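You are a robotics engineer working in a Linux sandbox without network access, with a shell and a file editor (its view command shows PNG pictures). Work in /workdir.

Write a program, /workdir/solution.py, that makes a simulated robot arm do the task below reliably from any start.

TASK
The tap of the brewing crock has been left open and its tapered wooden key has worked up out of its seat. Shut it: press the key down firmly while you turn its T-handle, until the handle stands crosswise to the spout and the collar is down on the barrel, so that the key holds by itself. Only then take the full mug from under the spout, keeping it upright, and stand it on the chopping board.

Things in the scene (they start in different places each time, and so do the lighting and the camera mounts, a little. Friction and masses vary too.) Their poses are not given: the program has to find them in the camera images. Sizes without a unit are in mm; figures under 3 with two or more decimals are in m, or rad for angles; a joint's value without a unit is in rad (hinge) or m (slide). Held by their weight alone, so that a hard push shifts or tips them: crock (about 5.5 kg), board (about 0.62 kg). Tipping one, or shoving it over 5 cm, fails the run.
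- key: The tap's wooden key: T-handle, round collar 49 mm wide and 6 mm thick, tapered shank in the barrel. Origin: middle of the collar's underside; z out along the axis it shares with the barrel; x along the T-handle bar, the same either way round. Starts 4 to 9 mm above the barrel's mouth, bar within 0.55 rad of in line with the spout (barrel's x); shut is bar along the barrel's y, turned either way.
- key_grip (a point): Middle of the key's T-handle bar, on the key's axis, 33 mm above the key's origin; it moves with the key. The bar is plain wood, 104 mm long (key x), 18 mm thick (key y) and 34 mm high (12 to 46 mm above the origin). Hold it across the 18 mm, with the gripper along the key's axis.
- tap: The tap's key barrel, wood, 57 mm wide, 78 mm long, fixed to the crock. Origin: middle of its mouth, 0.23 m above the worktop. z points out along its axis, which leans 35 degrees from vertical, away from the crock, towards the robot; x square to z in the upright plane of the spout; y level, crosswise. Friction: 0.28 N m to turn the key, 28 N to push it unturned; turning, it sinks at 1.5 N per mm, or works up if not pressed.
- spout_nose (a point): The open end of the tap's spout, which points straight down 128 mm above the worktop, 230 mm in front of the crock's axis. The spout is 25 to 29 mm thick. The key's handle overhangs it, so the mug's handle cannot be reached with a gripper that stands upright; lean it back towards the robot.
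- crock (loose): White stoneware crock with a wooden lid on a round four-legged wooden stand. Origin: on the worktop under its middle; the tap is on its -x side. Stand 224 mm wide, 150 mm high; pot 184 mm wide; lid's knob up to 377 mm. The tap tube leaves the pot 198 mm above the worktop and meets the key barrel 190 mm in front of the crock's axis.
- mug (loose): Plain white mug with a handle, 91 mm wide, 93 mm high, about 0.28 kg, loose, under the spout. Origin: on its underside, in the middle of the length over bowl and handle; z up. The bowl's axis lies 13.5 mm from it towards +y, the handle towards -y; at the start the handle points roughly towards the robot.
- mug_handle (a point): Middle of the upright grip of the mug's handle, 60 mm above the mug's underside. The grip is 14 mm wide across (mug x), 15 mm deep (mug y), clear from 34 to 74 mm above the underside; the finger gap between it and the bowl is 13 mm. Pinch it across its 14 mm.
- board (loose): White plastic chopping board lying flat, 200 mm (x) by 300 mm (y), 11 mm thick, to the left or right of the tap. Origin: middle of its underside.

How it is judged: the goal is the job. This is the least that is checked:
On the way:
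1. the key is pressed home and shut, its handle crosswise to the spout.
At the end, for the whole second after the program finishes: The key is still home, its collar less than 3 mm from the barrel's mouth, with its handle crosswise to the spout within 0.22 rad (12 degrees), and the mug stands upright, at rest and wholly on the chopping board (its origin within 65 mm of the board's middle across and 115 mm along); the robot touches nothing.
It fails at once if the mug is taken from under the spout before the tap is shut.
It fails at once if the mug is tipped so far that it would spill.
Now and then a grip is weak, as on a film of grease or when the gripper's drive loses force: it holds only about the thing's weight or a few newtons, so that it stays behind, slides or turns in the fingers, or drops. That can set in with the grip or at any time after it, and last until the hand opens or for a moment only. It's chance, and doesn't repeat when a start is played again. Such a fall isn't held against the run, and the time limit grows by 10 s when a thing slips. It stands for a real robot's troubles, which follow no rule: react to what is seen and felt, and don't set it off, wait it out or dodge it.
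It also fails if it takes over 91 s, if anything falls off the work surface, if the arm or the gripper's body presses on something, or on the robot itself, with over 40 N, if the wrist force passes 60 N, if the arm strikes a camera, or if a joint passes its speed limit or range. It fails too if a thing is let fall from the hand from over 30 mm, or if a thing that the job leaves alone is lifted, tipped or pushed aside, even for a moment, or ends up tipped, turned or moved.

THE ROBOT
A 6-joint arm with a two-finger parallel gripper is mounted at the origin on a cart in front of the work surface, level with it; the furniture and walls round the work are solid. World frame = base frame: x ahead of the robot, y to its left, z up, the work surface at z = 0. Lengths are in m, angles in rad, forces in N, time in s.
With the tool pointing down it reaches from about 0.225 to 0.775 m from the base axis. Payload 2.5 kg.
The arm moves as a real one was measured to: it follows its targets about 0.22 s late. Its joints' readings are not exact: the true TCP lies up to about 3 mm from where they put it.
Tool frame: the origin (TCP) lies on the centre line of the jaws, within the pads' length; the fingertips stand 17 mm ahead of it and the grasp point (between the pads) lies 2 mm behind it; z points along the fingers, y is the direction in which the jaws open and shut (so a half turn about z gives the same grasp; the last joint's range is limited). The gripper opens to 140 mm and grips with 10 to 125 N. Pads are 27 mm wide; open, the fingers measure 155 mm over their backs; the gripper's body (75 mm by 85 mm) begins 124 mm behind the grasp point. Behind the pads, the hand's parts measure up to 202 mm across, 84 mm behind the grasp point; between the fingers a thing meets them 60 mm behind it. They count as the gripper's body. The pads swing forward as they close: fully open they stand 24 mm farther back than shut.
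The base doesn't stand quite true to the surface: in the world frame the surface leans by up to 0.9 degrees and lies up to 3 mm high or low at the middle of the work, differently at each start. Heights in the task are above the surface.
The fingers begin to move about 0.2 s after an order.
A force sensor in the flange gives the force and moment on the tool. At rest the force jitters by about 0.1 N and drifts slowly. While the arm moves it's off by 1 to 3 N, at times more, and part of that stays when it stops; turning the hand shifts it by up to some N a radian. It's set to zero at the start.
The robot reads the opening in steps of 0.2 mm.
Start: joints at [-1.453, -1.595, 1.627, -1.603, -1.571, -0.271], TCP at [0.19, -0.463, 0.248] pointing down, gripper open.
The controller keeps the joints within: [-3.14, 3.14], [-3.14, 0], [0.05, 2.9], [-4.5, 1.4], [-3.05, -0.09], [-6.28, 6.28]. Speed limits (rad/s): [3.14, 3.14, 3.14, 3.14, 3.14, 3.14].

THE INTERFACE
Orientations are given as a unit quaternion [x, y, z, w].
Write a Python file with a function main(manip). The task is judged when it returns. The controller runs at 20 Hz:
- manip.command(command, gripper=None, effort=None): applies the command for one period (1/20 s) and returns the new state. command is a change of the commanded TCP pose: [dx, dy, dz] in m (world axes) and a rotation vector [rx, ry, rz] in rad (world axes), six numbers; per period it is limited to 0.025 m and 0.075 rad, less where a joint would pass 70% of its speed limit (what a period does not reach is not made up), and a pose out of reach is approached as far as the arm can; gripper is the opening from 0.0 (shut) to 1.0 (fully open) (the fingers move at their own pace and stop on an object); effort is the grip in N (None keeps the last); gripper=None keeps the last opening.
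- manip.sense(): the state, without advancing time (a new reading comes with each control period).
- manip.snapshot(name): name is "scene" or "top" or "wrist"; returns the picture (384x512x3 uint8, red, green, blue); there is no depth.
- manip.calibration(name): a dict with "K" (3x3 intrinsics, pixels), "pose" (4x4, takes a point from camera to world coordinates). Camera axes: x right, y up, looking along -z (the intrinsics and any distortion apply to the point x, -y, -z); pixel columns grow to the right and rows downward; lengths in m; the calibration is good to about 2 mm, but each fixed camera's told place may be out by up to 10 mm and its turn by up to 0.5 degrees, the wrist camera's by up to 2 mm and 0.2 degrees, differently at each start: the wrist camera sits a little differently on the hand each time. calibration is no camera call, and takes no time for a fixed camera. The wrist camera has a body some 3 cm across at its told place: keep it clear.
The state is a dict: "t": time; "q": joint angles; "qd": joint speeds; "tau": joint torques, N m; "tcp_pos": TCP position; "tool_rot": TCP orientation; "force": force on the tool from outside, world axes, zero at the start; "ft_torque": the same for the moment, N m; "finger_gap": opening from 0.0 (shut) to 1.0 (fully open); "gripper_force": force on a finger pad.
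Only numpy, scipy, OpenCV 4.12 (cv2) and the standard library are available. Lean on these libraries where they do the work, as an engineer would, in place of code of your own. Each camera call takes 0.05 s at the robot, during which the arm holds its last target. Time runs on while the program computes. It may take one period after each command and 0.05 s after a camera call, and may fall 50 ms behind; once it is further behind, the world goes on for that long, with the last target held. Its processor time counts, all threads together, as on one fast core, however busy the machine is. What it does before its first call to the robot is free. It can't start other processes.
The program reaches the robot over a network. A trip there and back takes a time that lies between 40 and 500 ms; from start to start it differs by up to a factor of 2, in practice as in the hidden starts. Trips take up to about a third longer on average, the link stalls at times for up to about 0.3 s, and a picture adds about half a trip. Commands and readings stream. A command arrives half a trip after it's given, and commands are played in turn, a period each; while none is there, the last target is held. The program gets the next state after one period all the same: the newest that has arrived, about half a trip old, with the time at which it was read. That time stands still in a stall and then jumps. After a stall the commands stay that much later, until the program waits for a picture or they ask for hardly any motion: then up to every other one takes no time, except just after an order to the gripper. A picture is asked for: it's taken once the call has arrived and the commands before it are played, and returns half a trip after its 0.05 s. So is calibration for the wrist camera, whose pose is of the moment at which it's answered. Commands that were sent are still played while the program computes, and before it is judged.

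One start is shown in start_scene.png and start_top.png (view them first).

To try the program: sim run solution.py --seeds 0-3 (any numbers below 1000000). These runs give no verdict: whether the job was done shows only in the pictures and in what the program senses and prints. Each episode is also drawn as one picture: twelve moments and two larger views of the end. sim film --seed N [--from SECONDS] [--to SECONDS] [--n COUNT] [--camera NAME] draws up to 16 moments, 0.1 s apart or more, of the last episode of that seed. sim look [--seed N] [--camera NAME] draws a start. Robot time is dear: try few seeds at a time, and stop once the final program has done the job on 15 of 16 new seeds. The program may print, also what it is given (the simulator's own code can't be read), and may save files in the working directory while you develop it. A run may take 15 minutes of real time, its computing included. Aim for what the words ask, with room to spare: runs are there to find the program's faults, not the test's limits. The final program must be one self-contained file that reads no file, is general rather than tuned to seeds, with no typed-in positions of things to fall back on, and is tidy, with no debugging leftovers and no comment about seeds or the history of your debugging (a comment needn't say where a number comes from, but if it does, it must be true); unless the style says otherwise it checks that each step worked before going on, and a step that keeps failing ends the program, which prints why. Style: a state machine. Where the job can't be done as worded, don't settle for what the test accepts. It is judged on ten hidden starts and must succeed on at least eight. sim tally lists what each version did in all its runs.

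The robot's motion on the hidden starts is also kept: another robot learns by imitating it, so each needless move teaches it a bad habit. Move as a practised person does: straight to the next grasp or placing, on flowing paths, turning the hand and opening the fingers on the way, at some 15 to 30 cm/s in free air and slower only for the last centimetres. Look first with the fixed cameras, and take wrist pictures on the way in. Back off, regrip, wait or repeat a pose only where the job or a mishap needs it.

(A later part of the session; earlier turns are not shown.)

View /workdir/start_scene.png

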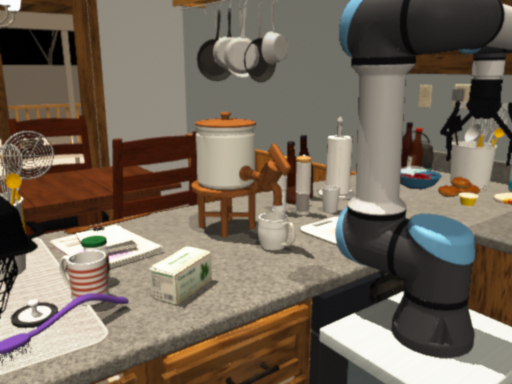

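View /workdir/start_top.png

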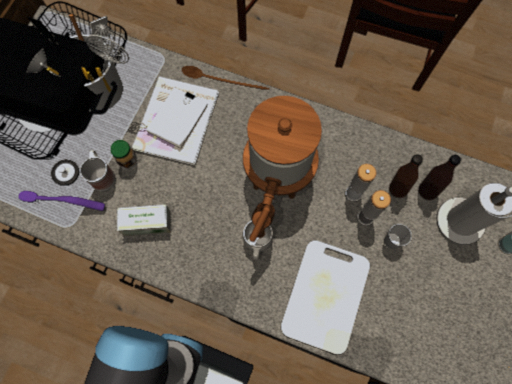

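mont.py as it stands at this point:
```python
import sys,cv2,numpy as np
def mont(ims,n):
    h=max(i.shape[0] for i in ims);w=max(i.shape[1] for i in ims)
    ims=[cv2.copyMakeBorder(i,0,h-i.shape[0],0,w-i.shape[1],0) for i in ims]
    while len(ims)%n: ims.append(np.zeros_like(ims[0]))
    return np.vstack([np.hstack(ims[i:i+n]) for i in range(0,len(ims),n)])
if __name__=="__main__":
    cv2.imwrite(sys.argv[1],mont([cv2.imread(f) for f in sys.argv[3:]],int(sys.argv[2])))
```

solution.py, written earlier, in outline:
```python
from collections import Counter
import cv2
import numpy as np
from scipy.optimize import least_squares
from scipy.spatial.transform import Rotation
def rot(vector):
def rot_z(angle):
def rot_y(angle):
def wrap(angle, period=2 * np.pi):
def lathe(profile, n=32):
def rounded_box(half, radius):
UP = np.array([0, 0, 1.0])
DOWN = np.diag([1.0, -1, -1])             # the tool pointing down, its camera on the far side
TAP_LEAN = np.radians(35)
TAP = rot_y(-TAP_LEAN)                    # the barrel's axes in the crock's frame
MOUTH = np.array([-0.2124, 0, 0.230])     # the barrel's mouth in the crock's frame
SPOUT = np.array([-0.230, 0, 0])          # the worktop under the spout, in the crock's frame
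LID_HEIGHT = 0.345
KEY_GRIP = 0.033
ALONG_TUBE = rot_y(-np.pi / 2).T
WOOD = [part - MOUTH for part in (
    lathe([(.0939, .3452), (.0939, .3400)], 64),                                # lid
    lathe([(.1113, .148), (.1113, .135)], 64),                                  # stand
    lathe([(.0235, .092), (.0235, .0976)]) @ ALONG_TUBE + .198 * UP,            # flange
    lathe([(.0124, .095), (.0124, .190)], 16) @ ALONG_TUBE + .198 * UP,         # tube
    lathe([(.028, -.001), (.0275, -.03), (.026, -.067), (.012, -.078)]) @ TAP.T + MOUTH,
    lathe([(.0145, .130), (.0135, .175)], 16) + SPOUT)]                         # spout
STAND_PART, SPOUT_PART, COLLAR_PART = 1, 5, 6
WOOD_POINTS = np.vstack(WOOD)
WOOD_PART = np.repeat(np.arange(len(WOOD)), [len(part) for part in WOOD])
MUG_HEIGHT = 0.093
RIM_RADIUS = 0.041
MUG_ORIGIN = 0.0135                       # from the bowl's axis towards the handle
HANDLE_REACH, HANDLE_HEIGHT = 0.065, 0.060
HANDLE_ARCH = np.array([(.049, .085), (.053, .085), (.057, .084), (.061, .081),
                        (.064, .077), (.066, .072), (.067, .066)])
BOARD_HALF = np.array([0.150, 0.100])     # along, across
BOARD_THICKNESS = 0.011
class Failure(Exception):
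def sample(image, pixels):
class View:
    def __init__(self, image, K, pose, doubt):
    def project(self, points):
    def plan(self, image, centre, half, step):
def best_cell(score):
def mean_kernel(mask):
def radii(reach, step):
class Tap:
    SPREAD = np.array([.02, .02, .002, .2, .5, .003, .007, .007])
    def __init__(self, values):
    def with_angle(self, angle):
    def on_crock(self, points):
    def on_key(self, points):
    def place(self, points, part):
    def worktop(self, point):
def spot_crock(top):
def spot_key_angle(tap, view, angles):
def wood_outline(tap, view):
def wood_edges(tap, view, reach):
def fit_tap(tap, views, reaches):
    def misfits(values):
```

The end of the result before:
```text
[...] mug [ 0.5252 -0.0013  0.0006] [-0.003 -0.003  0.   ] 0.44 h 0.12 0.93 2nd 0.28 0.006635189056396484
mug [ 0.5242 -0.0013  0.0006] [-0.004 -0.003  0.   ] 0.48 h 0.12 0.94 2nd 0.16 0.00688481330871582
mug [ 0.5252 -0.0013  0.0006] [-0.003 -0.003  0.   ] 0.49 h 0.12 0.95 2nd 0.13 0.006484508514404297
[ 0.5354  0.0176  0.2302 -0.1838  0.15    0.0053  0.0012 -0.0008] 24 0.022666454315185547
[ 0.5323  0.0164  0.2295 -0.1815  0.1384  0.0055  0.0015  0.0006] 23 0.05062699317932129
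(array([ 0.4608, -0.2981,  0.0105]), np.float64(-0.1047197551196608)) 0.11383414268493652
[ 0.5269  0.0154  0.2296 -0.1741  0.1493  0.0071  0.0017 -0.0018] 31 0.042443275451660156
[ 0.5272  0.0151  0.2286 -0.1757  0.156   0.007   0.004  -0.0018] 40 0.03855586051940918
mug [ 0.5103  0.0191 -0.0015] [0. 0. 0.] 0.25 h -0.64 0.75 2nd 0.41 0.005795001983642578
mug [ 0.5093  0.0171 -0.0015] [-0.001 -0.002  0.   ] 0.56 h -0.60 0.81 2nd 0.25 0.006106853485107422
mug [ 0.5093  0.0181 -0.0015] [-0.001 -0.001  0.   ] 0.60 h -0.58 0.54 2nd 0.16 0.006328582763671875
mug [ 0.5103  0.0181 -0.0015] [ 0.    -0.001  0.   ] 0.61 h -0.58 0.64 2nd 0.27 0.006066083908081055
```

```bash
cd /workdir; cat > show.py <<'E'
import pickle,sys,numpy as np
from solution import *
np.set_printoptions(precision=2,suppress=True,linewidth=200,floatmode='fixed',sign=' ')
d=pickle.load(open(sys.argv[1],'rb'));t0,t1=float(sys.argv[2]),float(sys.argv[3]);n=int(sys.argv[4]) if len(sys.argv)>4 else 1
ref=None
for l in [l for l in d['log'] if t0<=l['t']<=t1][::n]:
    R=Rotation.from_quat(l['tool_rot']).as_matrix()
    if ref is None:
        key='key' in l['state'] or 'tap' in l['state']
        tap=Tap(l['tap']);B=tap.barrel_axes if key else np.eye(3);ref=tap.mouth if key else np.zeros(3)
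    ang=lambda R:np.arctan2(*(B.T@R[:,0])[1::-1])
    print('%.2f %-10s'%(l['t'],l['state'][:10]),'cmd',(l['cmd']-ref)@B*1e3,'%.2f'%ang(l['axes']),'p',(l['tcp_pos']-ref)@B*1e3,'%.2f'%ang(R),'F',l['F']@B,'M',l['ft_torque']@R,'gap %.1f gf %.0f'%(l['finger_gap']*140,l['gripper_force']))
E
sim run dbg.py --seeds 0-1
```

```text
seed 0: stopped at 14.01 s: the force at the wrist passed 60 N (14.01 s, 0.11 s of it while the program computed)
  peaks (forces smoothed over 0.04 s; joint_speed as a share of its limit): {'wrist_N': 65.55, 'joint_speed': 0.45}
  printed:
      0.0 s  survey
      0.0 s  look_at_key
    mug [ 0.543  -0.0001  0.0028] 0.2248249650001526 -0.5418824195631395 0.57607263
      3.9 s  grip_key
      5.5 s  turn_key
      9.5 s  release_key
     10.0 s  inspect_tap
    [ 0.5505  0.0222  0.2322 -0.2072  1.5807  0.006  -0.0012 -0.0039] 71
    mug [ 0.559  -0.0041  0.0028] 0.11695154756307602 -1.061882419563139 0.40095517
     12.8 s  grip_mug
    data/r_59738001.pkl
seed 1: stopped at 16.31 s: the program stopped with an error, or used up its computing time (16.31 s, 0.11 s of it while the program computed)
  peaks (forces smoothed over 0.04 s; joint_speed as a share of its limit): {'wrist_N': 22.63, 'joint_speed': 0.44}
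  printed:
    /workdir/dbg.py:424: RuntimeWarning: divide by zero encountered in divide
      times = np.r_[0, np.cumsum(2 * cost / (pace[1:] + pace[:-1]))]
    Traceback (most recent call last):
      File "/workdir/dbg.py", line 658, in main
        try: _main(r)
             ~~~~~^^^
      File "/workdir/dbg.py", line 631, in main
        Job(manip).run()
        ~~~~~~~~~~~~~~^^
      File "/workdir/dbg.py", line 485, in run
        state = state()
      File "/workdir/dbg.py", line 610, in carry_mug
        for _ in arm.follow([goal + .005 * UP], speed=.05):
                 ~~~~~~~~~~^^^^^^^^^^^^^^^^^^^^^^^^^^^^^^^
      File "/workdir/dbg.py", line 425, in follow
        for t in np.linspace(0, times[-1], int(times[-1] / PERIOD) + 2)[1:]:
                                           ~~~^^^^^^^^^^^^^^^^^^^^
    OverflowError: cannot convert float infinity to integer
      0.0 s  survey
      0.0 s  look_at_key
    mug [ 0.5252 -0.0014  0.0011] 0.28499847650527954 0.10874596435086106 0.9183442
      3.7 s  grip_key
      5.3 s  turn_key
      9.3 s  release_key
      9.7 s  inspect_tap
    [ 0.5459  0.0077  0.2299  0.2106 -1.556   0.0053 -0.0006  0.0039] 20
    mug [ 0.5242 -0.0014  0.0011] 0.38904380798339844 0.10874596435086217 0.93144023
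     12.1 s  grip_mug
     13.9 s  carry_mug
    data/r_56893370.pkl
seed 0 drawn, picture: /workdir/pics/film_7_0.png
seed 1 drawn, picture: /workdir/pics/film_7_1.png
2 run
```

```bash
cd /workdir; python3 show.py data/r_59738001.pkl 4.8 10.4 2; python3 show.py data/r_56893370.pkl 4.6 10.2 2;  python3 show.py data/r_56893370.pkl 13 17 2
cat > pics.py <<'E'
import pickle,sys,cv2
from mont import mont
ims=[]
for f in sys.argv[2:]:
    d=pickle.load(open(f,'rb'));n=int(sys.argv[1])
    w=[p[1][...,::-1] for p in d['pics'] if p[0]=='wrist'];ims+=w+[0*w[0]]*(-len(w)%n)
cv2.imwrite('m.png',mont(ims,n))
E
python3 pics.py 2 data/r_59738001.pkl data/r_56893370.pkl
```

View /workdir/m.png

```text
4.84 grip_key   cmd [ 0.00 -0.00 38.80] 0.03 p [ 0.35 -0.41 61.63] 0.02 F [ 0.06  0.42  0.13] M [-0.11 -1.37 -0.07] gap 55.0 gf 0
4.93 grip_key   cmd [ 0.00 -0.00 38.80] 0.03 p [ 0.21 -0.21 53.86] 0.03 F [ 0.05  1.33 -0.08] M [-0.11 -1.38 -0.08] gap 55.0 gf 0
5.03 grip_key   cmd [ 0.00 -0.00 38.80] 0.03 p [ 0.11 -0.10 47.05] 0.03 F [ 0.23  0.36 -0.16] M [-0.11 -1.36 -0.07] gap 55.0 gf 0
5.14 grip_key   cmd [ 0.00 -0.00 38.80] 0.03 p [-0.03 -0.05 42.32] 0.03 F [-0.86 -0.05 -0.36] M [-0.13 -1.38 -0.07] gap 55.0 gf 0
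5.24 grip_key   cmd [ 0.00 -0.00 38.80] 0.03 p [-0.04 -0.02 40.29] 0.03 F [ 0.01  0.16  0.46] M [-0.11 -1.38 -0.06] gap 55.0 gf 0
5.33 grip_key   cmd [ 0.00 -0.00 38.80] 0.03 p [-0.02 -0.01 39.49] 0.03 F [-0.21  0.39  0.24] M [-0.11 -1.39 -0.07] gap 55.0 gf 0
5.44 grip_key   cmd [ 0.00 -0.00 38.80] 0.03 p [-0.00 -0.01 39.06] 0.03 F [-0.15  0.37  0.67] M [-0.12 -1.37 -0.07] gap 30.5 gf 0
5.53 grip_key   cmd [ 0.00 -0.00 38.80] 0.03 p [  0.17   0.29  39.15] 0.03 F [-4.83  1.64 13.11] M [ 0.39 -3.08 -0.17] gap 14.9 gf 97
5.63 turn_key   cmd [-0.09  0.39 37.84] 0.03 p [  0.12   0.30  39.20] 0.03 F [-3.99  1.70 10.53] M [ 0.41 -2.74 -0.17] gap 14.9 gf 97
5.73 turn_key   cmd [-0.07  0.39 37.87] 0.03 p [  0.13   0.30  39.19] 0.03 F [-3.84  1.64 10.95] M [ 0.39 -2.78 -0.15] gap 14.9 gf 98
5.83 turn_key   cmd [-0.09  0.39 38.06] 0.03 p [  0.17   0.35  39.10] 0.03 F [-5.99  0.97 15.78] M [ 0.16 -3.39 -0.18] gap 14.9 gf 98
5.93 turn_key   cmd [-0.16  0.41 38.64] 0.03 p [  0.25   0.42  38.94] 0.03 F [-8.32  0.30 21.89] M [-0.20 -4.24 -0.16] gap 14.9 gf 99
6.04 turn_key   cmd [-0.14  0.46 38.63] 0.03 p [  0.34   0.46  38.83] 0.03 F [-6.93 -0.02 20.02] M [-0.24 -3.79 -0.15] gap 14.9 gf 98
6.13 turn_key   cmd [-0.01  0.47 38.38] 0.03 p [  0.31   0.48  38.86] 0.03 F [-6.41 -0.07 18.01] M [-0.27 -3.54 -0.15] gap 14.9 gf 98
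6.24 turn_key   cmd [  0.02   0.48  37.95] 0.04 p [  0.23   0.48  38.97] 0.03 F [-4.14  0.39 11.99] M [-0.23 -2.70 -0.12] gap 14.9 gf 98
6.34 turn_key   cmd [  0.02   0.49  37.71] 0.07 p [  0.23   0.49  38.97] 0.03 F [-3.75  0.09 11.60] M [-0.24 -2.68 -0.11] gap 14.9 gf 98
6.44 turn_key   cmd [  0.05   0.48  37.84] 0.11 p [  0.27   0.50  38.92] 0.03 F [-5.04  0.00 14.37] M [-0.31 -3.05 -0.08] gap 14.9 gf 98
6.54 turn_key   cmd [  0.02   0.50  38.13] 0.16 p [  0.33   0.50  38.78] 0.04 F [-6.89 -0.51 19.24] M [-0.41 -3.71  0.05] gap 14.9 gf 98
6.64 turn_key   cmd [-0.01  0.48 38.22] 0.22 p [  0.35   0.49  38.62] 0.06 F [-6.49 -0.44 18.07] M [-0.39 -3.67  0.08] gap 14.9 gf 98
6.74 turn_key   cmd [  0.07   0.49  37.65] 0.29 p [  0.29   0.47  38.46] 0.09 F [-4.55 -0.21 11.44] M [-0.31 -2.85  0.16] gap 14.9 gf 98
6.84 turn_key   cmd [  0.08   0.42  36.89] 0.36 p [  0.21   0.43  38.36] 0.13 F [-2.39 -0.28  6.01] M [-0.25 -2.10  0.21] gap 14.9 gf 98
6.94 turn_key   cmd [  0.10   0.40  36.86] 0.44 p [  0.22   0.38  38.34] 0.19 F [-2.39 -0.54  7.03] M [-0.22 -2.14  0.20] gap 14.9 gf 98
7.03 turn_key   cmd [  0.11   0.32  36.73] 0.53 p [  0.25   0.34  38.08] 0.24 F [-2.57 -1.66  6.92] M [-0.20 -2.30  0.20] gap 14.9 gf 98
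7.13 turn_key   cmd [  0.09   0.26  36.32] 0.62 p [  0.28   0.26  37.66] 0.31 F [-3.23 -1.01  8.74] M [-0.11 -2.37  0.20] gap 14.9 gf 98
7.24 turn_key   cmd [  0.15   0.18  35.98] 0.71 p [  0.31   0.21  37.37] 0.39 F [-3.45 -1.19  7.23] M [-0.00 -2.43  0.19] gap 14.9 gf 98
7.33 turn_key   cmd [  0.17   0.09  35.79] 0.80 p [  0.35   0.14  37.19] 0.47 F [-3.82 -2.19  8.32] M [ 0.14 -2.48  0.18] gap 14.9 gf 98
7.44 turn_key   cmd [ 0.20 -0.01 35.56] 0.89 p [  0.39   0.06  36.89] 0.56 F [-4.36 -2.00  8.80] M [ 0.31 -2.49  0.18] gap 14.9 gf 98
7.54 turn_key   cmd [ 0.23 -0.06 35.28] 0.98 p [ 0.44 -0.01 36.61] 0.65 F [-4.10 -1.57  9.22] M [ 0.51 -2.47  0.17] gap 14.9 gf 98
7.62 turn_key   cmd [ 0.27 -0.16 35.01] 1.07 p [ 0.48 -0.07 36.41] 0.72 F [-4.74 -2.35  9.07] M [ 0.69 -2.40  0.17] gap 14.9 gf 98
7.74 turn_key   cmd [ 0.28 -0.24 34.92] 1.16 p [ 0.55 -0.16 36.15] 0.83 F [-4.30 -2.34 10.26] M [ 0.91 -2.30  0.15] gap 14.9 gf 98
7.84 turn_key   cmd [ 0.36 -0.29 34.62] 1.24 p [ 0.62 -0.23 35.91] 0.92 F [-3.77 -2.87 10.58] M [ 1.08 -2.20  0.15] gap 14.9 gf 98
7.94 turn_key   cmd [ 0.45 -0.40 34.52] 1.31 p [ 0.68 -0.29 35.69] 1.01 F [-4.40 -3.20 11.06] M [ 1.24 -2.07  0.13] gap 14.9 gf 98
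8.04 turn_key   cmd [ 0.49 -0.51 34.31] 1.38 p [ 0.76 -0.34 35.52] 1.10 F [-4.25 -2.77 10.76] M [ 1.39 -1.89  0.14] gap 14.9 gf 98
8.13 turn_key   cmd [ 0.59 -0.51 34.17] 1.44 p [ 0.83 -0.40 35.34] 1.17 F [-4.48 -3.62 11.00] M [ 1.57 -1.74  0.13] gap 14.9 gf 98
8.24 turn_key   cmd [ 0.67 -0.58 34.00] 1.49 p [ 0.92 -0.45 35.17] 1.26 F [-4.21 -3.52 11.86] M [ 1.73 -1.53  0.12] gap 14.9 gf 98
8.33 turn_key   cmd [ 0.74 -0.63 33.86] 1.53 p [ 0.99 -0.49 35.01] 1.32 F [-3.63 -4.38 11.98] M [ 1.83 -1.36  0.11] gap 14.9 gf 98
8.43 turn_key   cmd [ 0.81 -0.68 33.74] 1.55 p [ 1.06 -0.52 34.84] 1.39 F [-4.56 -3.86 12.12] M [ 1.95 -1.18  0.11] gap 14.9 gf 98
8.53 turn_key   cmd [ 0.89 -0.71 33.58] 1.57 p [ 1.13 -0.55 34.70] 1.44 F [-4.62 -2.57 11.75] M [ 2.05 -1.00  0.10] gap 14.9 gf 98
8.63 turn_key   cmd [ 0.91 -0.72 33.38] 1.57 p [ 1.19 -0.58 34.55] 1.49 F [-5.00 -3.79 11.68] M [ 2.19 -0.84  0.11] gap 14.9 gf 98
8.74 turn_key   cmd [ 0.97 -0.75 33.30] 1.57 p [ 1.24 -0.59 34.40] 1.53 F [-4.61 -2.97 12.41] M [ 2.28 -0.69  0.10] gap 14.9 gf 98
8.83 turn_key   cmd [ 1.03 -0.75 33.15] 1.57 p [ 1.28 -0.60 34.25] 1.55 F [-5.30 -2.94 12.65] M [ 2.36 -0.62  0.10] gap 14.9 gf 98
8.94 turn_key   cmd [ 1.03 -0.74 33.10] 1.57 p [ 1.33 -0.61 34.10] 1.56 F [-5.84 -3.20 14.20] M [ 2.60 -0.58  0.09] gap 14.9 gf 98
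9.04 turn_key   cmd [ 1.05 -0.78 33.18] 1.57 p [ 1.38 -0.62 34.00] 1.57 F [-6.78 -3.45 16.31] M [ 2.92 -0.61  0.06] gap 14.9 gf 99
9.12 turn_key   cmd [ 1.03 -0.79 33.33] 1.57 p [ 1.42 -0.62 33.96] 1.57 F [-7.67 -3.81 17.74] M [ 3.18 -0.63  0.05] gap 14.9 gf 99
9.23 turn_key   cmd [ 1.04 -0.81 33.44] 1.57 p [ 1.45 -0.62 33.91] 1.57 F [-8.32 -3.65 19.33] M [ 3.42 -0.64  0.03] gap 14.9 gf 99
9.33 turn_key   cmd [ 1.05 -0.79 33.44] 1.57 p [ 1.45 -0.62 33.92] 1.57 F [-8.06 -3.39 18.80] M [ 3.39 -0.61  0.04] gap 14.9 gf 99
9.44 turn_key   cmd [ 1.05 -0.78 33.34] 1.57 p [ 1.43 -0.63 33.95] 1.57 F [-7.40 -3.29 17.39] M [ 3.17 -0.55  0.04] gap 14.9 gf 99
9.54 turn_key   cmd [ 1.06 -0.80 33.23] 1.57 p [ 1.41 -0.64 33.98] 1.57 F [-6.84 -3.16 15.17] M [ 2.95 -0.50  0.04] gap 14.9 gf 99
9.63 release_ke cmd [ 1.06 -0.80 33.23] 1.57 p [ 1.41 -0.63 33.99] 1.57 F [-6.67 -3.05 14.89] M [ 2.89 -0.50  0.05] gap 14.9 gf 99
9.73 release_ke cmd [ 1.06 -0.80 33.23] 1.57 p [ 1.42 -0.63 33.97] 1.57 F [-7.13 -3.18 15.97] M [ 3.03 -0.51  0.04] gap 14.9 gf 99
9.83 release_ke cmd [ 1.06 -0.80 33.23] 1.57 p [ 1.43 -0.63 33.94] 1.57 F [-7.42 -3.54 17.40] M [ 3.20 -0.53  0.04] gap 14.9 gf 99
9.93 release_ke cmd [ 1.06 -0.80 33.23] 1.57 p [ 1.28 -0.63 33.75] 1.57 F [-1.19 -3.49  0.20] M [ 1.23 -0.64 -0.19] gap 20.8 gf 0
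10.04 inspect_ta cmd [ 1.05 -0.80 34.40] 1.57 p [ 1.08 -0.78 33.29] 1.57 F [-1.88 -3.57  0.80] M [ 1.28 -0.60 -0.18] gap 44.6 gf 0
10.14 inspect_ta cmd [ 0.90 -0.76 40.79] 1.57 p [ 1.06 -0.79 33.24] 1.57 F [-1.81 -3.35  0.77] M [ 1.27 -0.60 -0.19] gap 44.9 gf 0
10.23 inspect_ta cmd [-0.22 -0.53 54.14] 1.57 p [ 1.05 -0.80 33.27] 1.57 F [-1.69 -3.47  0.51] M [ 1.27 -0.60 -0.18] gap 44.9 gf 0
10.33 inspect_ta cmd [-4.49  0.36 73.76] 1.57 p [ 0.95 -0.81 34.32] 1.57 F [-1.50 -3.24 -0.41] M [ 1.26 -0.60 -0.18] gap 44.9 gf 0
4.62 grip_key   cmd [-0.00  0.00 38.44] -0.08 p [-0.49  0.40 60.84] -0.08 F [ 0.64 -0.08  0.47] M [-0.07 -1.04 -0.12] gap 55.0 gf 0
4.72 grip_key   cmd [-0.00  0.00 37.58] -0.08 p [-0.22  0.13 52.47] -0.08 F [ 0.61  0.23  0.25] M [-0.06 -1.05 -0.12] gap 55.0 gf 0
4.80 grip_key   cmd [-0.00  0.00 37.58] -0.08 p [-0.06  0.01 46.79] -0.08 F [ 1.19  0.43  0.42] M [-0.06 -1.05 -0.13] gap 55.0 gf 0
4.92 grip_key   cmd [-0.00  0.00 37.58] -0.08 p [-0.12  0.02 41.34] -0.08 F [ 0.21  0.08  0.24] M [-0.06 -1.04 -0.10] gap 55.0 gf 0
5.01 grip_key   cmd [-0.00  0.00 37.58] -0.08 p [-0.08  0.03 39.31] -0.08 F [ 0.30  0.05  0.64] M [-0.06 -1.05 -0.11] gap 55.0 gf 0
5.12 grip_key   cmd [-0.00  0.00 37.58] -0.08 p [-0.01  0.02 38.30] -0.08 F [ 0.96  0.20  0.79] M [-0.05 -1.03 -0.12] gap 45.1 gf 0
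5.22 grip_key   cmd [-0.00  0.00 37.58] -0.08 p [-0.03 -0.08 37.88] -0.08 F [-0.42 -8.21  2.62] M [-3.22 -1.15 -0.13] gap 20.3 gf 5
5.32 turn_key   cmd [-0.07 -0.29 37.05] -0.08 p [ 0.13 -0.33 38.08] -0.08 F [-3.55  0.62 13.48] M [-0.27 -2.60 -0.01] gap 14.9 gf 97
5.41 turn_key   cmd [-0.04 -0.27 37.05] -0.08 p [ 0.15 -0.33 38.07] -0.08 F [-4.05  0.75 13.93] M [-0.19 -2.69 -0.01] gap 14.9 gf 97
5.52 turn_key   cmd [-0.07 -0.27 37.20] -0.08 p [ 0.18 -0.39 37.99] -0.08 F [-5.30  1.87 18.74] M [ 0.18 -3.22 -0.03] gap 14.9 gf 98
5.62 turn_key   cmd [-0.10 -0.29 37.67] -0.08 p [ 0.23 -0.47 37.90] -0.08 F [-5.23  2.04 19.08] M [ 0.14 -3.11 -0.05] gap 14.9 gf 98
5.70 turn_key   cmd [-0.01 -0.42 37.49] -0.08 p [ 0.27 -0.55 37.87] -0.08 F [-5.59  2.22 19.91] M [ 0.25 -3.23 -0.05] gap 14.9 gf 98
5.82 turn_key   cmd [-0.01 -0.46 37.28] -0.08 p [ 0.23 -0.55 37.95] -0.08 F [-4.27  1.56 15.76] M [ 0.07 -2.74 -0.03] gap 14.9 gf 98
5.92 turn_key   cmd [ 0.02 -0.48 37.09] -0.09 p [ 0.21 -0.57 37.95] -0.08 F [-4.16  1.50 15.32] M [ 0.15 -2.66 -0.03] gap 14.9 gf 98
6.01 turn_key   cmd [ 0.02 -0.49 37.12] -0.11 p [ 0.24 -0.60 37.93] -0.08 F [-4.73  2.35 16.85] M [ 0.30 -2.88 -0.03] gap 14.9 gf 98
6.12 turn_key   cmd [-0.00 -0.46 37.39] -0.14 p [ 0.30 -0.61 37.87] -0.08 F [-6.13  3.27 20.59] M [ 0.58 -3.40 -0.11] gap 14.9 gf 98
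6.21 turn_key   cmd [-0.03 -0.44 37.68] -0.18 p [ 0.33 -0.60 37.87] -0.09 F [-7.08  3.79 22.57] M [ 0.74 -3.69 -0.20] gap 14.9 gf 98
6.30 turn_key   cmd [-0.02 -0.42 37.54] -0.23 p [ 0.30 -0.60 37.87] -0.11 F [-6.27  3.11 18.19] M [ 0.55 -3.29 -0.27] gap 14.9 gf 98
6.42 turn_key   cmd [ 0.01 -0.49 36.81] -0.30 p [ 0.21 -0.54 37.86] -0.14 F [-2.80  1.39  9.67] M [ 0.10 -2.19 -0.36] gap 14.9 gf 97
6.52 turn_key   cmd [ 0.08 -0.49 36.32] -0.36 p [ 0.17 -0.50 37.78] -0.18 F [-1.46  0.14  6.45] M [-0.07 -1.67 -0.39] gap 14.9 gf 97
6.61 turn_key   cmd [ 0.10 -0.40 36.19] -0.44 p [ 0.19 -0.44 37.56] -0.23 F [-2.03  1.12  6.80] M [ 0.03 -1.78 -0.39] gap 14.9 gf 97
6.72 turn_key   cmd [ 0.10 -0.39 35.81] -0.52 p [ 0.21 -0.45 37.10] -0.29 F [-2.78  0.75  8.19] M [-0.01 -1.90 -0.38] gap 14.9 gf 98
6.81 turn_key   cmd [ 0.11 -0.39 35.42] -0.60 p [ 0.24 -0.43 36.80] -0.35 F [-2.45  1.96  7.48] M [-0.13 -1.95 -0.38] gap 14.9 gf 98
6.92 turn_key   cmd [ 0.13 -0.33 35.13] -0.69 p [ 0.27 -0.41 36.48] -0.43 F [-3.54  1.91  8.62] M [-0.30 -1.99 -0.37] gap 14.9 gf 98
7.02 turn_key   cmd [ 0.12 -0.29 34.88] -0.78 p [ 0.29 -0.38 36.14] -0.51 F [-3.26  1.11  9.04] M [-0.45 -2.00 -0.35] gap 14.9 gf 98
7.12 turn_key   cmd [ 0.13 -0.33 34.52] -0.87 p [ 0.32 -0.35 35.82] -0.59 F [-3.87  2.59 10.38] M [-0.63 -1.96 -0.34] gap 14.9 gf 98
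7.22 turn_key   cmd [ 0.13 -0.22 34.23] -0.96 p [ 0.37 -0.33 35.54] -0.68 F [-3.78  2.04  9.79] M [-0.80 -1.92 -0.32] gap 14.9 gf 98
7.32 turn_key   cmd [ 0.18 -0.26 34.02] -1.05 p [ 0.41 -0.31 35.26] -0.77 F [-4.20  1.56 11.01] M [-0.94 -1.84 -0.32] gap 14.9 gf 98
7.42 turn_key   cmd [ 0.18 -0.21 33.90] -1.13 p [ 0.45 -0.28 34.98] -0.85 F [-4.89  1.99 10.91] M [-1.11 -1.73 -0.30] gap 14.9 gf 98
7.50 turn_key   cmd [ 0.26 -0.17 33.61] -1.21 p [ 0.49 -0.26 34.77] -0.93 F [-4.14  2.26 11.68] M [-1.23 -1.66 -0.31] gap 14.9 gf 98
7.62 turn_key   cmd [ 0.28 -0.14 33.38] -1.29 p [ 0.54 -0.24 34.53] -1.03 F [-5.38  2.60 11.05] M [-1.37 -1.53 -0.29] gap 14.9 gf 98
7.72 turn_key   cmd [ 0.33 -0.15 33.18] -1.35 p [ 0.59 -0.22 34.32] -1.11 F [-4.33  2.47 12.12] M [-1.52 -1.37 -0.27] gap 14.9 gf 98
7.82 turn_key   cmd [ 0.40 -0.11 33.08] -1.42 p [ 0.65 -0.21 34.12] -1.19 F [-4.99  2.69 13.10] M [-1.66 -1.23 -0.26] gap 14.9 gf 98
7.92 turn_key   cmd [ 0.39 -0.08 32.83] -1.47 p [ 0.70 -0.19 33.92] -1.27 F [-5.78  2.30 12.83] M [-1.79 -1.08 -0.25] gap 14.9 gf 98
8.01 turn_key   cmd [ 0.49 -0.07 32.66] -1.51 p [ 0.75 -0.19 33.77] -1.33 F [-5.30  3.12 12.67] M [-1.88 -0.95 -0.26] gap 14.9 gf 98
8.12 turn_key   cmd [  0.49   0.02  32.59] -1.54 p [ 0.80 -0.17 33.59] -1.40 F [-5.41  3.04 13.07] M [-1.97 -0.80 -0.25] gap 14.9 gf 98
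8.22 turn_key   cmd [ 0.56 -0.02 32.35] -1.56 p [ 0.84 -0.17 33.42] -1.45 F [-6.09  3.60 12.07] M [-2.05 -0.69 -0.24] gap 14.9 gf 98
8.31 turn_key   cmd [ 0.54 -0.02 32.26] -1.57 p [ 0.88 -0.16 33.28] -1.49 F [-6.03  3.00 13.49] M [-2.13 -0.54 -0.23] gap 14.9 gf 98
8.42 turn_key   cmd [ 0.59 -0.02 32.20] -1.57 p [ 0.92 -0.16 33.11] -1.53 F [-6.08  3.19 13.61] M [-2.24 -0.46 -0.23] gap 14.9 gf 98
8.52 turn_key   cmd [ 0.61 -0.01 31.97] -1.57 p [ 0.94 -0.16 32.94] -1.55 F [-6.51  3.19 14.01] M [-2.28 -0.37 -0.23] gap 14.9 gf 98
8.61 turn_key   cmd [ 0.62 -0.01 31.87] -1.57 p [ 0.95 -0.16 32.85] -1.56 F [-6.55  3.39 13.94] M [-2.36 -0.36 -0.23] gap 14.9 gf 98
8.72 turn_key   cmd [  0.61   0.01  31.88] -1.57 p [ 0.98 -0.17 32.72] -1.57 F [-7.49  3.49 15.86] M [-2.62 -0.44 -0.20] gap 14.9 gf 98
8.81 turn_key   cmd [  0.62   0.00  31.95] -1.57 p [ 1.01 -0.18 32.65] -1.57 F [-7.73  4.00 17.51] M [-2.84 -0.53 -0.19] gap 14.9 gf 99
8.92 turn_key   cmd [  0.60   0.02  32.06] -1.57 p [ 1.02 -0.18 32.60] -1.57 F [-8.55  4.10 18.89] M [-3.01 -0.58 -0.18] gap 14.9 gf 99
9.02 turn_key   cmd [  0.61   0.02  32.09] -1.57 p [ 1.03 -0.17 32.60] -1.57 F [-8.38  3.93 18.55] M [-3.02 -0.56 -0.17] gap 14.9 gf 99
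9.12 turn_key   cmd [  0.61   0.02  32.01] -1.57 p [ 1.01 -0.17 32.62] -1.57 F [-7.90  3.49 17.31] M [-2.86 -0.45 -0.17] gap 14.9 gf 99
9.22 turn_key   cmd [ 0.62 -0.02 31.91] -1.57 p [ 0.99 -0.19 32.64] -1.57 F [-7.44  3.22 16.30] M [-2.73 -0.35 -0.17] gap 14.9 gf 99
9.31 release_ke cmd [ 0.62 -0.03 31.87] -1.57 p [ 0.99 -0.18 32.64] -1.57 F [-7.56  3.34 16.47] M [-2.74 -0.35 -0.17] gap 14.9 gf 99
9.42 release_ke cmd [ 0.62 -0.03 31.87] -1.57 p [ 1.01 -0.19 32.61] -1.57 F [-8.02  3.67 18.04] M [-2.92 -0.48 -0.18] gap 14.9 gf 99
9.52 release_ke cmd [ 0.62 -0.03 31.87] -1.57 p [ 1.03 -0.19 32.59] -1.57 F [-8.35  3.96 19.11] M [-3.06 -0.59 -0.17] gap 14.9 gf 99
9.60 release_ke cmd [ 0.62 -0.03 31.87] -1.57 p [ 0.83 -0.08 32.36] -1.57 F [-2.90  2.03  0.27] M [-1.15 -0.07  0.05] gap 20.9 gf 0
9.71 inspect_ta cmd [ 0.62 -0.03 33.05] -1.57 p [ 0.64 -0.01 31.93] -1.57 F [-2.67  1.36  0.94] M [-1.13  0.04  0.05] gap 44.3 gf 0
9.82 inspect_ta cmd [ 0.43 -0.02 39.51] -1.57 p [ 0.63 -0.03 31.88] -1.57 F [-2.76  1.36  1.05] M [-1.13  0.05  0.05] gap 44.9 gf 0
9.90 inspect_ta cmd [-0.92  0.09 52.98] -1.57 p [ 0.56 -0.05 32.13] -1.57 F [-3.02  1.29  0.85] M [-1.12  0.04  0.05] gap 44.9 gf 0
10.01 inspect_ta cmd [-5.85  0.49 72.66] -1.57 p [  0.42   0.00  34.64] -1.57 F [-2.79  1.10 -0.40] M [-1.12  0.03  0.05] gap 44.9 gf 0
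10.12 inspect_ta cmd [-16.46   1.32  92.69] -1.52 p [-0.20 -0.03 42.30] -1.57 F [-2.47  1.03 -0.57] M [-1.09  0.03  0.06] gap 44.9 gf 0
13.02 grip_mug   cmd [452.39  -9.21  65.47] 0.11 p [437.50 -11.81  99.69] 0.11 F [-0.52 -0.03  0.04] M [ 0.02 -0.83 -0.11] gap 44.9 gf 0
13.10 grip_mug   cmd [455.01  -8.92  60.22] 0.11 p [442.63 -11.03  87.78] 0.11 F [-0.43  1.06 -0.42] M [ 0.03 -0.84 -0.12] gap 44.9 gf 0
13.22 grip_mug   cmd [456.49  -8.76  57.28] 0.11 p [447.88 -10.13  75.72] 0.11 F [ 0.61  0.33  0.51] M [ 0.04 -0.83 -0.12] gap 44.9 gf 0
13.32 grip_mug   cmd [456.49  -8.76  57.28] 0.11 p [451.32  -9.61  68.38] 0.11 F [ 0.21  1.28  0.01] M [ 0.03 -0.83 -0.12] gap 44.9 gf 0
13.42 grip_mug   cmd [456.49  -8.76  57.28] 0.11 p [453.82  -9.18  62.81] 0.11 F [-0.29  0.36 -0.20] M [ 0.04 -0.83 -0.12] gap 44.9 gf 0
13.52 grip_mug   cmd [456.49  -8.76  57.28] 0.11 p [455.25  -8.93  59.69] 0.11 F [-0.08  1.04  0.15] M [ 0.03 -0.83 -0.12] gap 44.9 gf 0
13.62 grip_mug   cmd [456.49  -8.76  57.28] 0.11 p [455.95  -8.82  58.28] 0.11 F [-0.30  0.48 -0.38] M [ 0.03 -0.84 -0.12] gap 44.9 gf 0
13.72 grip_mug   cmd [456.49  -8.76  57.28] 0.11 p [456.26  -8.79  57.70] 0.11 F [-0.58  0.54 -0.29] M [ 0.03 -0.84 -0.12] gap 44.9 gf 0
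13.82 grip_mug   cmd [456.49  -8.76  57.28] 0.11 p [456.40  -8.77  57.46] 0.11 F [ 0.13  0.80 -0.49] M [ 0.03 -0.84 -0.12] gap 24.8 gf 0
13.92 grip_mug   cmd [456.49  -8.76  57.28] 0.11 p [456.71  -8.79  57.65] 0.11 F [-0.91  1.25  2.90] M [ 0.22 -0.45 -0.11] gap 9.0 gf 108
14.02 carry_mug  cmd [456.49  -8.76  59.12] 0.11 p [456.75  -8.80  57.65] 0.11 F [-1.81  1.04  3.63] M [ 0.27 -0.55 -0.11] gap 9.0 gf 109
14.10 carry_mug  cmd [456.49  -8.76  64.64] 0.11 p [456.75  -8.81  57.64] 0.11 F [-2.00  1.26  3.74] M [ 0.27 -0.53 -0.11] gap 9.0 gf 109
14.22 carry_mug  cmd [456.49  -8.76  72.92] 0.11 p [456.50  -8.73  57.91] 0.11 F [ 0.28  0.72 -2.01] M [ 0.05 -1.00 -0.11] gap 9.0 gf 108
14.32 carry_mug  cmd [456.49  -8.76  78.44] 0.11 p [456.15  -8.67  59.90] 0.11 F [-0.70  0.63 -3.48] M [ 0.03 -1.43 -0.11] gap 9.0 gf 108
14.42 carry_mug  cmd [456.49  -8.76  80.28] 0.11 p [456.21  -8.70  64.81] 0.11 F [-0.46  0.62 -3.67] M [ 0.03 -1.39 -0.12] gap 9.0 gf 108
14.51 carry_mug  cmd [455.97  -5.46  80.28] 0.11 p [456.33  -8.76  70.29] 0.11 F [-0.04  1.14 -3.32] M [ 0.04 -1.36 -0.12] gap 9.0 gf 108
14.61 carry_mug  cmd [ 454.41    4.36   80.28] 0.11 p [456.38  -8.76  75.13] 0.11 F [ 0.12  0.81 -2.58] M [ 0.02 -1.35 -0.12] gap 9.0 gf 108
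14.71 carry_mug  cmd [ 451.80   20.73   80.28] 0.11 p [456.20  -7.84  77.83] 0.11 F [ 0.20  0.21 -2.61] M [-0.06 -1.34 -0.12] gap 9.0 gf 108
14.82 carry_mug  cmd [ 448.75   39.97   80.28] 0.11 p [455.48  -3.35  79.14] 0.11 F [ 0.03 -0.72 -2.72] M [-0.12 -1.35 -0.12] gap 9.0 gf 108
14.92 carry_mug  cmd [ 445.69   59.21   80.28] 0.11 p [ 454.05    6.00   79.57] 0.11 F [-0.34 -0.11 -2.32] M [-0.12 -1.34 -0.12] gap 9.0 gf 108
15.01 carry_mug  cmd [ 442.63   78.45   80.28] 0.11 p [ 452.14   18.84   79.71] 0.11 F [-0.12 -1.23 -2.23] M [-0.05 -1.35 -0.10] gap 9.0 gf 108
15.12 carry_mug  cmd [ 439.58   97.68   80.28] 0.11 p [ 449.39   37.13   79.76] 0.11 F [-0.77 -0.14 -2.72] M [-0.01 -1.35 -0.11] gap 9.0 gf 108
15.22 carry_mug  cmd [ 436.52  116.92   80.28] 0.11 p [ 446.57   55.39   79.73] 0.11 F [-0.58  0.12 -3.61] M [ 0.02 -1.37 -0.12] gap 9.0 gf 108
15.32 carry_mug  cmd [ 433.46  136.16   80.28] 0.11 p [ 443.62   74.19   79.73] 0.11 F [ 0.38  0.60 -3.67] M [ 0.03 -1.37 -0.10] gap 9.0 gf 108
15.42 carry_mug  cmd [ 430.41  155.40   80.28] 0.11 p [ 440.61   93.20   79.73] 0.11 F [ 0.59 -0.40 -1.74] M [ 0.03 -1.35 -0.12] gap 9.0 gf 108
15.52 carry_mug  cmd [ 427.35  174.64   80.28] 0.11 p [ 437.57  112.30   79.74] 0.11 F [-0.54  0.80 -2.51] M [ 0.03 -1.36 -0.12] gap 9.0 gf 108
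15.61 carry_mug  cmd [ 424.30  193.87   80.28] 0.11 p [ 434.78  129.83   79.76] 0.11 F [-0.27  0.15 -3.21] M [ 0.03 -1.37 -0.12] gap 9.0 gf 108
15.72 carry_mug  cmd [ 421.24  213.11   80.28] 0.11 p [ 431.52  150.23   79.79] 0.11 F [-0.25  1.31 -3.23] M [ 0.17 -1.37 -0.12] gap 9.0 gf 108
15.81 carry_mug  cmd [ 418.18  232.35   80.28] 0.11 p [ 429.00  165.46   79.80] 0.11 F [ 0.43  0.41 -3.50] M [ 0.01 -1.37 -0.12] gap 9.0 gf 108
15.92 carry_mug  cmd [ 415.13  251.59   80.28] 0.11 p [ 426.05  184.14   79.85] 0.11 F [ 0.40  0.35 -2.83] M [ 0.01 -1.37 -0.12] gap 9.0 gf 108
16.01 carry_mug  cmd [ 412.17  270.20   80.28] 0.11 p [ 423.44  200.85   79.88] 0.11 F [ 0.12 -0.68 -2.23] M [ 0.01 -1.36 -0.11] gap 9.0 gf 108
16.12 carry_mug  cmd [ 410.08  283.32   80.28] 0.11 p [ 420.27  221.17   79.92] 0.11 F [-0.33 -0.30 -3.60] M [ 0.03 -1.37 -0.11] gap 9.0 gf 108
16.22 carry_mug  cmd [ 409.09  289.59   80.28] 0.11 p [ 417.29  240.14   79.96] 0.11 F [-0.80  0.25 -2.75] M [ 0.05 -1.36 -0.12] gap 9.0 gf 108
```

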